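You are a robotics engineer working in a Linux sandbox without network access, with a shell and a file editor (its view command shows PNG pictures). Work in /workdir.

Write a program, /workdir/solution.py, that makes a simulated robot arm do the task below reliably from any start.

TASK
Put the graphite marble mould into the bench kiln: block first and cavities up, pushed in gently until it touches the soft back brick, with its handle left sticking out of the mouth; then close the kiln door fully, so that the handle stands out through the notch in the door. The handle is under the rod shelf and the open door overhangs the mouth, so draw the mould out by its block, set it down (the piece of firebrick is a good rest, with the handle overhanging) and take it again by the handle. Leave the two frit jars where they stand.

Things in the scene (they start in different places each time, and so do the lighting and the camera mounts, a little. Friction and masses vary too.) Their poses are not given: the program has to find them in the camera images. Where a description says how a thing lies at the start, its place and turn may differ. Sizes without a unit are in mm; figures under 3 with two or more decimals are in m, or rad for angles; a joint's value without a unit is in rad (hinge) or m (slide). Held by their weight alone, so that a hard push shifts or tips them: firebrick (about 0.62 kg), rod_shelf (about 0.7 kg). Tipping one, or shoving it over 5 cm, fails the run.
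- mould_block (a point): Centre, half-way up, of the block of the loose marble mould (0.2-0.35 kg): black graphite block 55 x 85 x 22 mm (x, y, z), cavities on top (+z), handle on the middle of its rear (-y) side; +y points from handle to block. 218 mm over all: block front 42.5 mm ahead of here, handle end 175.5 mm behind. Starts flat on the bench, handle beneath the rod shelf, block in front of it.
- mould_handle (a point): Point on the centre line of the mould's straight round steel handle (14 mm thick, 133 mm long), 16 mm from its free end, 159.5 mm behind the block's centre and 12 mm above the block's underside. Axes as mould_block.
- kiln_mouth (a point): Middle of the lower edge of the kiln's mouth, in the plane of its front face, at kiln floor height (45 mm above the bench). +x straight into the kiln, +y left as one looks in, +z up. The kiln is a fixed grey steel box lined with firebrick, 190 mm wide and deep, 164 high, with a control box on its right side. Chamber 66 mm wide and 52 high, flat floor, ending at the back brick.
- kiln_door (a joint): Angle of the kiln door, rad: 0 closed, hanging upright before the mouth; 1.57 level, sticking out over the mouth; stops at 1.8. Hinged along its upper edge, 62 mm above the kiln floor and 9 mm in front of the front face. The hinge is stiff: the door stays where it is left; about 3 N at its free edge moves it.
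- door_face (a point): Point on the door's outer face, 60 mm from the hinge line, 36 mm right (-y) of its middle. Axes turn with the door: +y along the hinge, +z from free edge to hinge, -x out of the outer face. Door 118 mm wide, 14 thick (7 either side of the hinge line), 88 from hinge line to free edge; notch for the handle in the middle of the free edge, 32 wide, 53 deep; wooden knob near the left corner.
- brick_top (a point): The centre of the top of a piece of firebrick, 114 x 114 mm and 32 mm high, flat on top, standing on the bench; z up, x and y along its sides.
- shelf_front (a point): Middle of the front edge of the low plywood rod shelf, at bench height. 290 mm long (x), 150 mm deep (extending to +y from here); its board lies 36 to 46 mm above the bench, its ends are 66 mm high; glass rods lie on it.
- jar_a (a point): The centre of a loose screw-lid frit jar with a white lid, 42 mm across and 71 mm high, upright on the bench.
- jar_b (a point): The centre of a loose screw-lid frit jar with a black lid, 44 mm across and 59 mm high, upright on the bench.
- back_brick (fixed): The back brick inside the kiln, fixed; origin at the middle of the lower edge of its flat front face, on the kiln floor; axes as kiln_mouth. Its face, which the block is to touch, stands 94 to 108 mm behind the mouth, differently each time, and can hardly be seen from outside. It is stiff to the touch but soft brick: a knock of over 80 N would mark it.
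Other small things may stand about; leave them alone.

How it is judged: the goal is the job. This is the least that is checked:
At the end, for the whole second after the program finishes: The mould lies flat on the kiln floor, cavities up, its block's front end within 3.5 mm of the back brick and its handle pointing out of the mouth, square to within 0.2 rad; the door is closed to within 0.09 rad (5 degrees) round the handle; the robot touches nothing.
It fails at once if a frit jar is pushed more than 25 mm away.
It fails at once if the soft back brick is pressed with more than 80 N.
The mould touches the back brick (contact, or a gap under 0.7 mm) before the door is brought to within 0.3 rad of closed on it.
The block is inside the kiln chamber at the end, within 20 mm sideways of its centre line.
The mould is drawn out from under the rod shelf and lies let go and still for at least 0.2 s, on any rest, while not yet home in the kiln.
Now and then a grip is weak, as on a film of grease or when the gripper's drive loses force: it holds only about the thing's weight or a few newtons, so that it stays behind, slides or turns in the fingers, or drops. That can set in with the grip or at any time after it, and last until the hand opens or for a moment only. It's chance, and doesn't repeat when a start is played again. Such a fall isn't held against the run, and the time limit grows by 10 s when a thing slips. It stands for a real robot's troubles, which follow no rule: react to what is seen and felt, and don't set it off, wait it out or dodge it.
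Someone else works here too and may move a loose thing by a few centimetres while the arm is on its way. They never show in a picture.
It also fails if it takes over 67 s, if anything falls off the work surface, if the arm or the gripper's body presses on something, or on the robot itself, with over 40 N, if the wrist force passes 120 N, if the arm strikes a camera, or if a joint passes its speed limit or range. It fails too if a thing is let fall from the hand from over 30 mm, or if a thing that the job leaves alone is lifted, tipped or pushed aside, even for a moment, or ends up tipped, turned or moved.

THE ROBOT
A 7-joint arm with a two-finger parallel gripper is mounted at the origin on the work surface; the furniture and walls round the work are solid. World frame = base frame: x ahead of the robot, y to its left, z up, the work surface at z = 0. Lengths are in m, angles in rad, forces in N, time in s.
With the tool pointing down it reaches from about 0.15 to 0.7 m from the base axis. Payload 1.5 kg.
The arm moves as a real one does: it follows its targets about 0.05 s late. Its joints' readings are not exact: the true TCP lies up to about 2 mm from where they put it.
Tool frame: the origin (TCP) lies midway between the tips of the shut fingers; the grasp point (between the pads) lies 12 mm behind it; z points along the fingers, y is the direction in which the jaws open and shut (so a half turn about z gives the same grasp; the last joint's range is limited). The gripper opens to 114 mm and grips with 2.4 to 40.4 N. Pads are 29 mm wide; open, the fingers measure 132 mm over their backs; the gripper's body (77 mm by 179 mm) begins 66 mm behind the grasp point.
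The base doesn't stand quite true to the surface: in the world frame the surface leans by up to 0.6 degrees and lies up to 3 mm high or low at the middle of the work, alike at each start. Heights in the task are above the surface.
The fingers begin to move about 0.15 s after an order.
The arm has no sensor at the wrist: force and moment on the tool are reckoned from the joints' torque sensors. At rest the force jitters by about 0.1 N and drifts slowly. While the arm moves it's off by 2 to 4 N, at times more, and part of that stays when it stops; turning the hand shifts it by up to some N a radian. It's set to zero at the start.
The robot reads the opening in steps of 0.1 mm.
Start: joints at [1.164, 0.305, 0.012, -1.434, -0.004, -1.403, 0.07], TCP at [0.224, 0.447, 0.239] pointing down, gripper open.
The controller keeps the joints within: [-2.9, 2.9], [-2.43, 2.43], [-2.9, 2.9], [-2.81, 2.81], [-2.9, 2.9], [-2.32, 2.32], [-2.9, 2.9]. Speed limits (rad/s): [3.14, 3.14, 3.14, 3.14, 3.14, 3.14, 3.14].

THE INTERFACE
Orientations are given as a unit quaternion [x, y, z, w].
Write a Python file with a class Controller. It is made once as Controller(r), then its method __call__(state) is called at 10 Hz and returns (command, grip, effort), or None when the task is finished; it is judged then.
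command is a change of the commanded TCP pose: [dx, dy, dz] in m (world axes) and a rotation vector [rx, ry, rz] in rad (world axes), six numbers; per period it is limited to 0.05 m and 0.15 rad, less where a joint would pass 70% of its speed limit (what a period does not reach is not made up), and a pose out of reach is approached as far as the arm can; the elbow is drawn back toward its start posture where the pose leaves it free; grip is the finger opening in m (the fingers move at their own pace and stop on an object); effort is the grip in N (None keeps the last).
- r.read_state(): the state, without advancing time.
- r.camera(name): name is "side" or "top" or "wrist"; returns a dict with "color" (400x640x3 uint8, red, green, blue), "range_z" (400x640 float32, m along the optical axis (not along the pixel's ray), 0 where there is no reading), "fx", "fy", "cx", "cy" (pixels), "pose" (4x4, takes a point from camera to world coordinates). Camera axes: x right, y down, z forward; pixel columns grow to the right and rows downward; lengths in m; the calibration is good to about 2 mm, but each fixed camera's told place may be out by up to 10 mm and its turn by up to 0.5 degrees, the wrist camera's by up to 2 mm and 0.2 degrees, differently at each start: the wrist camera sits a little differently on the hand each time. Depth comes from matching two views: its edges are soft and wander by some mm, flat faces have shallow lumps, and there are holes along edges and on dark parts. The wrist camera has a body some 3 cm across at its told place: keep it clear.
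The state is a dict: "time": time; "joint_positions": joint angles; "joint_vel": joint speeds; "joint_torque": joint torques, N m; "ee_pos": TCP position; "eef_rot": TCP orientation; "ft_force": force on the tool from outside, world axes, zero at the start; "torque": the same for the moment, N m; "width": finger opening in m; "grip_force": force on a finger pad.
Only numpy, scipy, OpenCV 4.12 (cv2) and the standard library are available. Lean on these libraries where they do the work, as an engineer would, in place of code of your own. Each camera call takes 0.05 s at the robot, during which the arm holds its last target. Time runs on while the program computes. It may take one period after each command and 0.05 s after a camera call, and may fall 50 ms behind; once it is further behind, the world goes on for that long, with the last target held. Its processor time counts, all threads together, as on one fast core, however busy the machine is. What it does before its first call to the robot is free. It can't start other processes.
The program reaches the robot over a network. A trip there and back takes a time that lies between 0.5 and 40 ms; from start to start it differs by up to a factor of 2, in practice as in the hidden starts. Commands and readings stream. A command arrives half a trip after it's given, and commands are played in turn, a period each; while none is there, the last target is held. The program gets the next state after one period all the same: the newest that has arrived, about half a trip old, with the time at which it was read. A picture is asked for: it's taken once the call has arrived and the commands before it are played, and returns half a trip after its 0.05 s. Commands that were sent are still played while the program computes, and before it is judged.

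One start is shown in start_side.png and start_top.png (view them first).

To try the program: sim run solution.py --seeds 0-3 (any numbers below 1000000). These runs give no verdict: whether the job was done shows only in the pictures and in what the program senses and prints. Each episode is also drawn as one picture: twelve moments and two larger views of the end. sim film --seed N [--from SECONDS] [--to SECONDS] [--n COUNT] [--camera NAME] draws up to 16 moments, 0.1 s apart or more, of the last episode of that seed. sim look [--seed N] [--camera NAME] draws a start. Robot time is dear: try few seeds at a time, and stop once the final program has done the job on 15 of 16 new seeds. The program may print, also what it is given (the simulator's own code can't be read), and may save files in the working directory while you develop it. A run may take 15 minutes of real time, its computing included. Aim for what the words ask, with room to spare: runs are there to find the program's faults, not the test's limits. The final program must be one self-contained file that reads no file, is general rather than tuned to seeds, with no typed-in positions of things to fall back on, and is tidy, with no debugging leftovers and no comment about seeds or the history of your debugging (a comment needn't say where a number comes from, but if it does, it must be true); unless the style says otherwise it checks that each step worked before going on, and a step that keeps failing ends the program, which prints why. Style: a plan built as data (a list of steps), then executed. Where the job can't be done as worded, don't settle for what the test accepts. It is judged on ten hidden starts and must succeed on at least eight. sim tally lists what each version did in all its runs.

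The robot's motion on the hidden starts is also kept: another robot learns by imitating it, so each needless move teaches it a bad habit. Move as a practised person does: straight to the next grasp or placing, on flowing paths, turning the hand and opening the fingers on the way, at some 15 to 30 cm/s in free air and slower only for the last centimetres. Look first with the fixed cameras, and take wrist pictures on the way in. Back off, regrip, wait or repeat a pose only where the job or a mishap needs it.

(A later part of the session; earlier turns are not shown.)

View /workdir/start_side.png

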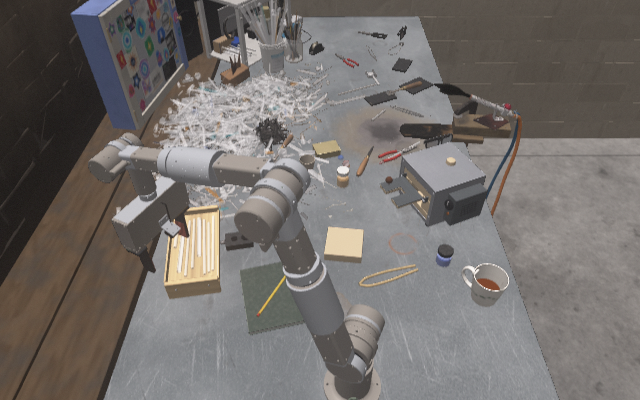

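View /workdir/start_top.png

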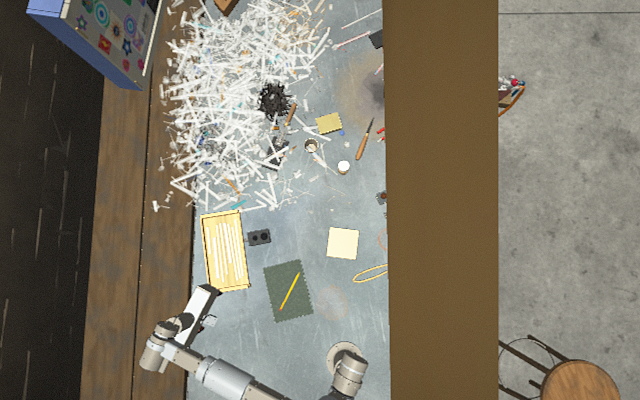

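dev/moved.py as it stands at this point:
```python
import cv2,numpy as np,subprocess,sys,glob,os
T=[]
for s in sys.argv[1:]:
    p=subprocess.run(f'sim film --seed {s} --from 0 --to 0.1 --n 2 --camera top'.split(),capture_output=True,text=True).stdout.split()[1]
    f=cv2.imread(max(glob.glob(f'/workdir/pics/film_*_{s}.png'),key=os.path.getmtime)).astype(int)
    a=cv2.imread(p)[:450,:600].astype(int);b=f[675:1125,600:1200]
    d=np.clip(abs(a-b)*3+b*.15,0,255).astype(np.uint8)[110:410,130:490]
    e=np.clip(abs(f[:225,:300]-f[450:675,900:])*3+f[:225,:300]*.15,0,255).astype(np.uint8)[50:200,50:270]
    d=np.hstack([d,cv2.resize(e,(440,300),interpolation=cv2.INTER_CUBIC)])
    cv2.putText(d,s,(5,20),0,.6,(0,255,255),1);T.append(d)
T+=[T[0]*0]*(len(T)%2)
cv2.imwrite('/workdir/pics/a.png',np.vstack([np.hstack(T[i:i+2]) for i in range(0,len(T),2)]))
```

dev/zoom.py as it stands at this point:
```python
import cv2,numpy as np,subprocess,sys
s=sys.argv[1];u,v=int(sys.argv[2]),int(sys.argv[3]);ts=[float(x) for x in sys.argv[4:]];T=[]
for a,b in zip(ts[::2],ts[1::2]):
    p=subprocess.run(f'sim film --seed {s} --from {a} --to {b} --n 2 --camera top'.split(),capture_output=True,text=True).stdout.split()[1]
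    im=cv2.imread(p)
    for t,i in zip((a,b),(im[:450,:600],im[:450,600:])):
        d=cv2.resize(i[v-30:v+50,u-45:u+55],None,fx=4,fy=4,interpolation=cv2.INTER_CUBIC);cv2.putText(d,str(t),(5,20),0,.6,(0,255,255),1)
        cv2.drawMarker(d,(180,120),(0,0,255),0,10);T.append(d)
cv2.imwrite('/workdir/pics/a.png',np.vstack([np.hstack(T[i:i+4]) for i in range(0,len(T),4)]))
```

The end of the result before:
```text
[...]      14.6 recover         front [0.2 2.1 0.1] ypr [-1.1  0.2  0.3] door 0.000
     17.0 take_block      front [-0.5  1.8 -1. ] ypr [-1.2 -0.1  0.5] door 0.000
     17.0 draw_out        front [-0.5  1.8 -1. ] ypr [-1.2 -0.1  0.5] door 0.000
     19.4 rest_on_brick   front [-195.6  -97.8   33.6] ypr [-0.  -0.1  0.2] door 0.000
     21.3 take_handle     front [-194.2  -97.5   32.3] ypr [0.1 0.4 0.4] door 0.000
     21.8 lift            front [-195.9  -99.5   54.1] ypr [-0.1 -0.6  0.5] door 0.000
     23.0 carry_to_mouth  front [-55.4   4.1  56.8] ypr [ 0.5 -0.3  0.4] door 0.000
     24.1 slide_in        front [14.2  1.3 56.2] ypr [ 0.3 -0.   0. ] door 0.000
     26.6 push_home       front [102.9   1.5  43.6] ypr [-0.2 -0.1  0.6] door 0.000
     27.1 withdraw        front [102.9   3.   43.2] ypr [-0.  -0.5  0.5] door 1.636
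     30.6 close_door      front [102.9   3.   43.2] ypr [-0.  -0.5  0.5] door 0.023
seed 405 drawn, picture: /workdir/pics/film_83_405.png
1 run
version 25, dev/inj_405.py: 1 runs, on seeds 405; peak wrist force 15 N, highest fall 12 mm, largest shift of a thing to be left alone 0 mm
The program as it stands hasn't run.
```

```bash
cd /workdir && diff dev/solution_v18.py solution.py; awk 'length>120' solution.py; python3 -m pyflakes solution.py 2>&1 | head
```

```text
19a20
> from scipy.spatial.distance import cdist
20a22
> from scipy.stats import theilslopes
30a33
> JAR_RADIUS, JAR_HEIGHT = 0.022, 0.071  # the larger of each
367a371,399
> def square_to_front(kiln, clouds):
>     """The kiln's frame set true to the wall above its door, fitted in each camera's cloud on its own."""
>     for _ in range(2):
>         local = (to_local(kiln, points) for points in clouds)
>         walls = [points[in_box(points, [-0.035, -0.08, 0.122], [0.035, 0.08, 0.155])] for points in local]
>         lines = [theilslopes(wall[:, 0], wall[:, 1], method="joint")[:2] for wall in walls if len(wall) > 25]
>         check(lines, "the kiln's front is not in view")
>         slope, offset = np.mean(lines, axis=0)
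>         kiln = kiln @ frame(offset - KILN_RECESS + KILN_SIDE / 2, yaw=-np.arctan(slope)) @ frame(-KILN_SIDE / 2)
>     return kiln
> 
> 
> def find_jars(points, kiln):
>     """The centres of the lids that stand before the kiln: flat discs at a jar's height."""
>     cell, local = 0.005, to_local(kiln, points)
>     local = local[in_box(local, [-0.36, -0.15, 0.048], [-0.04, 0.15, JAR_HEIGHT + 0.008])]
>     local = local[np.unique(np.rint(local[:, :2] / cell), axis=0, return_index=True)[1]]
>     jars = []
>     while len(local):
>         level = abs(local[:, 2] - local[:, 2, None]) < 0.004
>         discs = level & (cdist(local[:, :2], local[:, :2]) < JAR_RADIUS + cell)
>         lid = local[discs[discs.sum(axis=1).argmax()]]
>         if len(lid) < 16:
>             break
>         jars.append(to_world(kiln, lid.mean(axis=0)))
>         local = local[np.linalg.norm(local - lid.mean(axis=0), axis=1) > 2 * JAR_RADIUS]
>     return jars
> 
> 
369,370c401,403
<     """Rough frames of shelf, mould, firebrick and kiln."""
<     points, brightness = levelled_cloud(top)
---
>     """Rough frames of shelf, mould, firebrick and kiln, and the places of the jars before the kiln."""
>     clouds = levelled_cloud(top), levelled_cloud(side)
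>     points, brightness = clouds[0]
381c414
<     points, brightness = (np.concatenate(pair) for pair in zip((points, brightness), levelled_cloud(side)))
---
>     points, brightness = (np.concatenate(pair) for pair in zip(*clouds))
391c424,426
<     return shelf @ frame(SHELF_DEPTH / 2), mould, brick @ frame(z=BRICK_HEIGHT), kiln
---
>     kiln = square_to_front(kiln, [cloud[0] for cloud in clouds])
>     jars = [jar for cloud in clouds for jar in find_jars(cloud[0], kiln)]
>     return shelf @ frame(SHELF_DEPTH / 2), mould, brick @ frame(z=BRICK_HEIGHT), kiln, jars
517a553
>         self.jars = []
529c565,566
<         """Find the mould where it lies: near where it was, or in the kiln with only its handle showing."""
---
>         """Find the mould where it lies: near where it was, in the kiln with only its handle showing,
>         or fallen flat onto what was beneath it."""
538a576,580
>         if found is None:
>             x, y, _, yaw, _, _ = pose_of(self.mould)
>             grounds = self.bench, self.brick[2, 3]
>             fallen = grid(spread(0.048, 0.006), spread(0.028, 0.004), grounds, spread(0.24, 0.06), 0, 0)
>             found = fit(view, MOULD, frame(x, y, 0, yaw) @ frames(fallen))
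545c587
<         turns = frames(grid(0, 0, 0, 0, np.arange(-0.39, 0.2, 0.015), 0))
---
>         turns = frames(grid(0, 0, 0, 0, np.arange(-0.6, 0.2, 0.015), 0))
555a598,602
>     def see_jars(self, view):
>         points = view.cloud(4)[0]
>         beside_mould = abs(to_local(self.mould, points)[:, 1]) > BLOCK_WIDTH / 2 + 0.004
>         self.jars = find_jars(points[beside_mould], self.kiln) or self.jars
> 
586a634,637
>     def jar_clearance(self, points):
>         """How far the nearest of the points is from a jar, seen from above."""
>         return min((cdist(points[:, :2], [jar[:2]]).min() - JAR_RADIUS for jar in self.jars), default=np.inf)
> 
601c652
<         along the mould that leaves the hand clear of the open door and the firebrick."""
---
>         along the mould that leaves the hand clear of the open door, the firebrick and the jars."""
603c654
<         grips = [(np.r_[to_world(self.mould, [x, 0, 0.0175]), yaw, max(pitch, 0), roll], BLOCK_WIDTH + 0.017)
---
>         grips = [(np.r_[to_world(self.mould, [x, 0, 0.0215]), yaw, max(pitch, 0), roll], BLOCK_WIDTH + 0.017)
612c663,664
<             return min(self.clearance(fingers + [0, 0, 0.002]), -0.15 - to_local(self.kiln, pose[:3])[0], 0.003)
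---
>             off_door = -0.15 - to_local(self.kiln, pose[:3])[0]
>             return min(self.clearance(fingers + [0, 0, 0.002]), self.jar_clearance(fingers), off_door, 0.003)
638a691,702
>     def mould_at_kiln(self, depth, height):
>         """The mould's frame with its front `depth` inside the kiln, `height` off its floor. It is square to
>         the kiln, or slanted as far as the chamber allows to swing its rear away from a jar in the way."""
>         inside = np.clip(depth, 0, BLOCK_LENGTH)
>         pivot, most = max(depth, 0) - inside / 2, 0.0044 / max(inside, 0.018)
>         gap = np.interp(depth, [-0.055, -0.025], [0.02, 0.007])  # wide until the jars are seen from close by
>         berth = BLOCK_WIDTH / 2 + gap + JAR_RADIUS
>         slants = [np.sign(y) * max(berth - abs(y), 0) / (pivot - x)
>                   for x, y, _ in (to_local(self.kiln, jar) for jar in self.jars)]
>         slant = np.clip(max(slants, key=abs, default=0), -most, most)
>         return self.kiln @ frame(pivot, 0, KILN_FLOOR + height, slant) @ frame(depth - pivot - BLOCK_FRONT)
> 
640,641c704
<         """The hand's pose that has the block's front `depth` inside the kiln, `height` off its floor."""
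<         pose = self.hand_for(self.kiln @ frame(depth - BLOCK_FRONT, 0, KILN_FLOOR + height))
---
>         pose = self.hand_for(self.mould_at_kiln(depth, height))
670c733
<         self.shelf, self.mould, self.brick, self.kiln = find_layout(top, side)
---
>         self.shelf, self.mould, self.brick, self.kiln, self.jars = find_layout(top, side)
749c812
<         """Bring the block before the mouth, where one picture shows both it and the kiln's front."""
---
>         """Bring the block before the mouth, where one picture shows it, the kiln's front and the jars."""
761a825,828
>         self.see_jars(view)
>         backs = grid(HANDLE_END + np.arange(-0.01, 0.04, 0.005), [-0.016, 0, 0.016], 0)  # of the gripping fingers
>         passage = [to_world(self.mould_at_kiln(depth, 0), backs) for depth in np.arange(-0.02, BACK_FARTHEST, 0.02)]
>         check(self.jar_clearance(np.vstack(passage)) > 0, "a frit jar leaves no room for the fingers")
794c861,862
<         pushed_to, outside = self.depth_in_kiln(), self.hand_on_kiln([-0.13, 0, 0.088])
---
>         pushed_to = self.depth_in_kiln()
>         outside = self.hand_on_kiln([-0.13, to_local(self.kiln, arm.target[:3])[1], 0.088])
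809c877
<         tip = door_point(angle, 0.066, DOOR_HALF_THICKNESS + corner + gap) + [0, -0.037, 0]
---
>         tip = door_point(angle, 0.06, DOOR_HALF_THICKNESS + corner + gap) + [0, -0.037, 0]
823c891
<             yield from arm.move([shut], limit=5.0)
---
>             yield from arm.move([shut], limit=TOUCH)
```

```bash
cd /workdir && sim run solution.py --seeds 500-507 | grep -v "printed:\|drawn" | cut -c1-160; sim tally | tail -1
```

```text
seed 500: ran (20.92 s, 0.19 s of it while the program computed)
  peaks (forces smoothed over 0.04 s; joint_speed as a share of its limit): {'wrist_N': 12.77, 'joint_speed': 0.41}
    Done: block 101 mm into the kiln, door at 0.02 rad.
seed 501: ran (20.56 s, 0.19 s of it while the program computed)
  peaks (forces smoothed over 0.04 s; joint_speed as a share of its limit): {'wrist_N': 10.68, 'joint_speed': 0.42}
    Done: block 105 mm into the kiln, door at 0.02 rad.
seed 502: ran (20.71 s, 0.18 s of it while the program computed)
  peaks (forces smoothed over 0.04 s; joint_speed as a share of its limit): {'wrist_N': 14.02, 'joint_speed': 0.44}
    Done: block 100 mm into the kiln, door at 0.01 rad.
seed 503: ran (21.41 s, 0.19 s of it while the program computed)
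  peaks (forces smoothed over 0.04 s; joint_speed as a share of its limit): {'wrist_N': 11.92, 'joint_speed': 0.42}
    Done: block 107 mm into the kiln, door at 0.03 rad.
seed 504: ran (20.9 s, 0.13 s of it while the program computed)
  peaks (forces smoothed over 0.04 s; joint_speed as a share of its limit): {'wrist_N': 12.46, 'joint_speed': 0.46}
    Done: block 107 mm into the kiln, door at 0.02 rad.
seed 505: ran (20.72 s, 0.15 s of it while the program computed)
  peaks (forces smoothed over 0.04 s; joint_speed as a share of its limit): {'wrist_N': 14.62, 'joint_speed': 0.5}
    Done: block 104 mm into the kiln, door at 0.02 rad.
seed 506: ran (20.92 s, 0.15 s of it while the program computed)
  peaks (forces smoothed over 0.04 s; joint_speed as a share of its limit): {'wrist_N': 10.8, 'joint_speed': 0.44}
    Done: block 103 mm into the kiln, door at 0.01 rad.
seed 507: ran (32.4 s, 0.15 s of it while the program computed)
  peaks (forces smoothed over 0.04 s; joint_speed as a share of its limit): {'wrist_N': 10.7, 'joint_speed': 0.42}
    Could not slide it in: the block did not pass the mouth.
    Done: block 93 mm into the kiln, door at 0.01 rad.
8 run
version 26, solution.py as it stands: 8 runs, on seeds 500-507; peak wrist force 15 N, highest fall 1 mm, largest shift of a thing to be left alone 0 mm
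```

```bash
cd /workdir && sim run solution.py --seeds 508-515 | grep -v "printed:\|drawn" | cut -c1-160; sim tally | tail -1
p=$(sim film --seed 507 --from 11.5 --to 19 --n 16 --camera wrist | awk '{print $2}'); cp $p pics/c.png
python3 - <<'E'
import cv2,numpy as np,glob,os
T=[]
for s in range(500,516):
    f=cv2.imread(max(glob.glob(f'pics/film_*_{s}.png'),key=os.path.getmtime))[675:1030,60:540]
    f=cv2.resize(f,(400,296));cv2.putText(f,str(s),(5,288),0,.7,(0,255,255),2);T.append(f)
cv2.imwrite('pics/a.png',np.vstack([np.hstack(T[i:i+4]) for i in range(0,16,4)]))
E
```

View /workdir/pics/a.png

View /workdir/pics/c.png

```text
seed 508: ran (20.97 s, 0.14 s of it while the program computed)
  peaks (forces smoothed over 0.04 s; joint_speed as a share of its limit): {'wrist_N': 11.31, 'joint_speed': 0.4}
    Done: block 98 mm into the kiln, door at 0.02 rad.
seed 509: ran (20.97 s, 0.15 s of it while the program computed)
  peaks (forces smoothed over 0.04 s; joint_speed as a share of its limit): {'wrist_N': 13.12, 'joint_speed': 0.45}
    Done: block 107 mm into the kiln, door at 0.02 rad.
seed 510: ran (20.49 s, 0.13 s of it while the program computed)
  peaks (forces smoothed over 0.04 s; joint_speed as a share of its limit): {'wrist_N': 10.53, 'joint_speed': 0.42}
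    Done: block 95 mm into the kiln, door at 0.02 rad.
seed 511: ran (20.47 s, 0.13 s of it while the program computed)
  peaks (forces smoothed over 0.04 s; joint_speed as a share of its limit): {'wrist_N': 11.55, 'joint_speed': 0.42}
    Done: block 103 mm into the kiln, door at 0.03 rad.
seed 512: ran (20.69 s, 0.13 s of it while the program computed)
  peaks (forces smoothed over 0.04 s; joint_speed as a share of its limit): {'wrist_N': 9.49, 'joint_speed': 0.44}
    Done: block 97 mm into the kiln, door at 0.03 rad.
seed 513: ran (20.87 s, 0.13 s of it while the program computed)
  peaks (forces smoothed over 0.04 s; joint_speed as a share of its limit): {'wrist_N': 9.11, 'joint_speed': 0.41}
    Done: block 96 mm into the kiln, door at 0.02 rad.
seed 514: ran (20.66 s, 0.14 s of it while the program computed)
  peaks (forces smoothed over 0.04 s; joint_speed as a share of its limit): {'wrist_N': 11.71, 'joint_speed': 0.48}
    Done: block 104 mm into the kiln, door at 0.01 rad.
seed 515: ran (20.75 s, 0.13 s of it while the program computed)
  peaks (forces smoothed over 0.04 s; joint_speed as a share of its limit): {'wrist_N': 15.34, 'joint_speed': 0.46}
    Done: block 105 mm into the kiln, door at 0.02 rad.
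8 run
version 26, solution.py as it stands: 16 runs, on seeds 500-515; peak wrist force 15 N, highest fall 1 mm, largest shift of a thing to be left alone 21 mm
```

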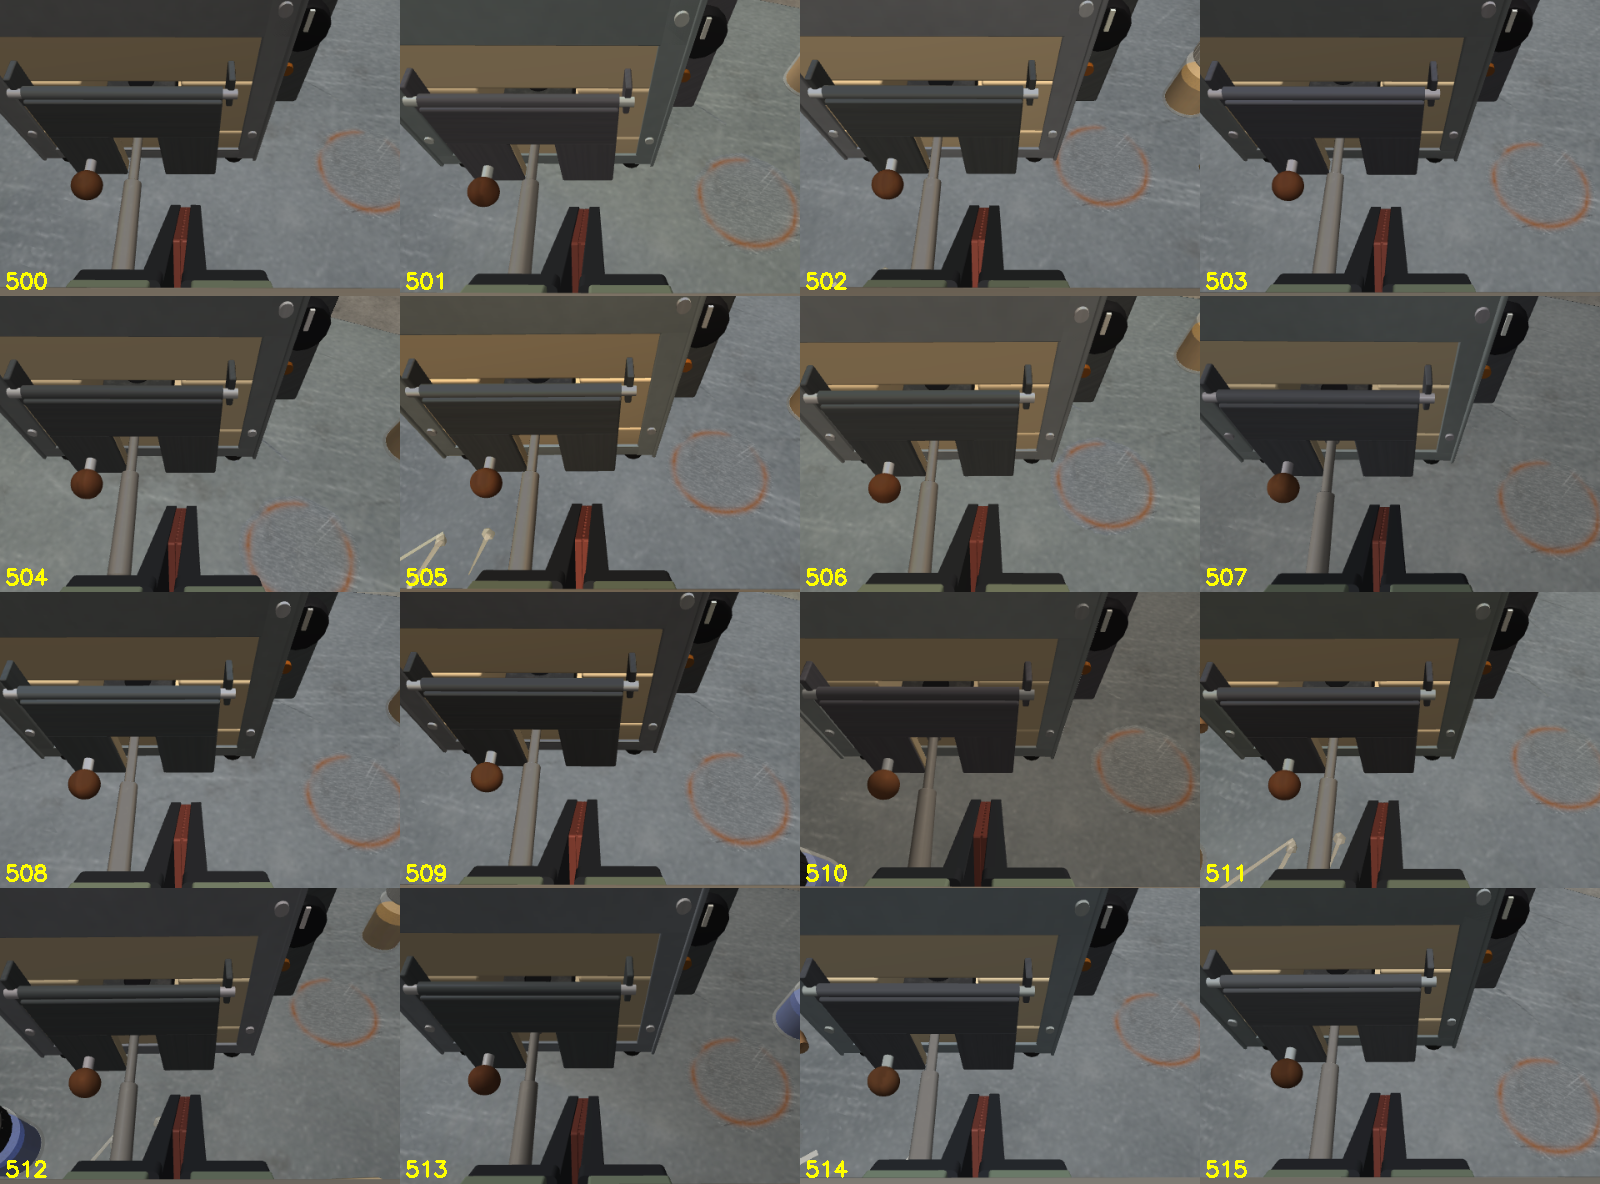

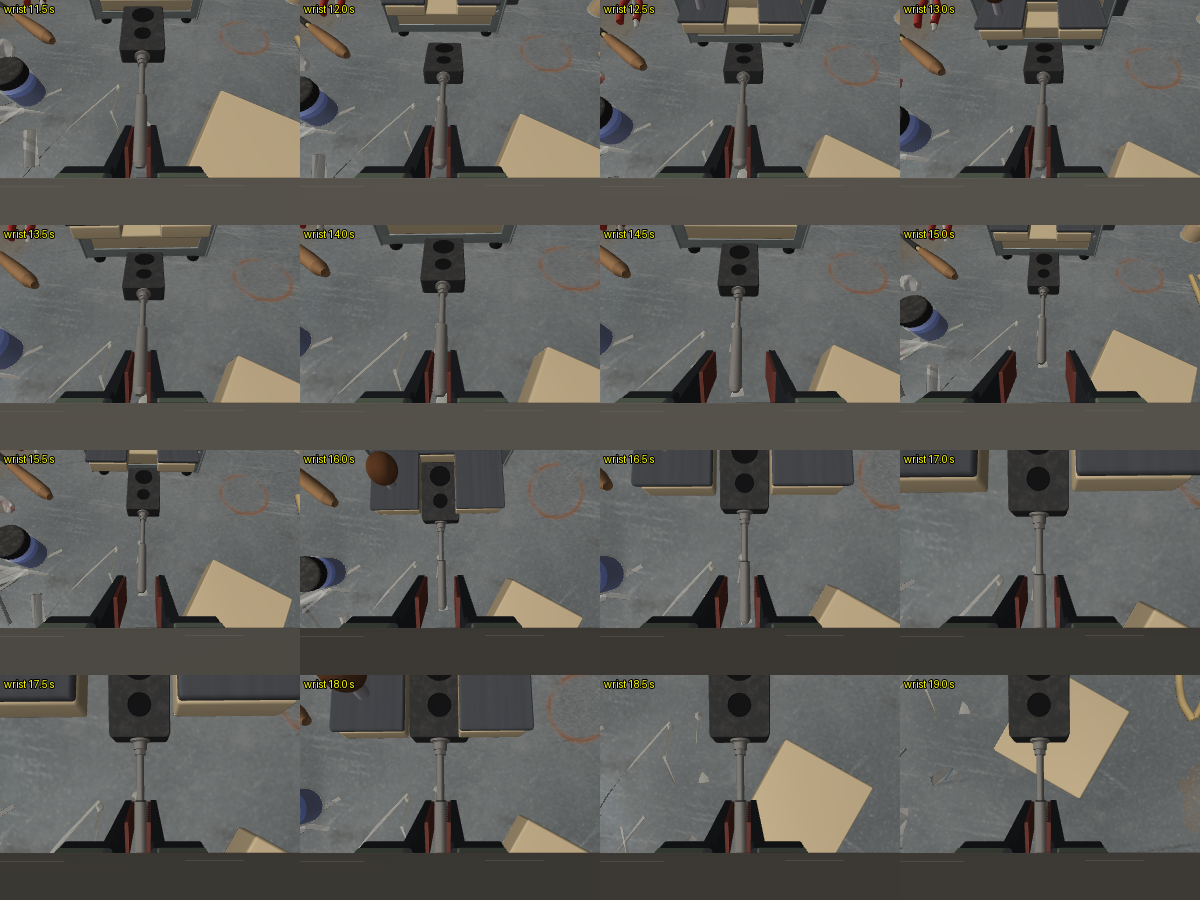

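```bash
cd /workdir && python3 dev/moved.py 508 509 510 511 512 513 514 515
```

View /workdir/pics/a.png

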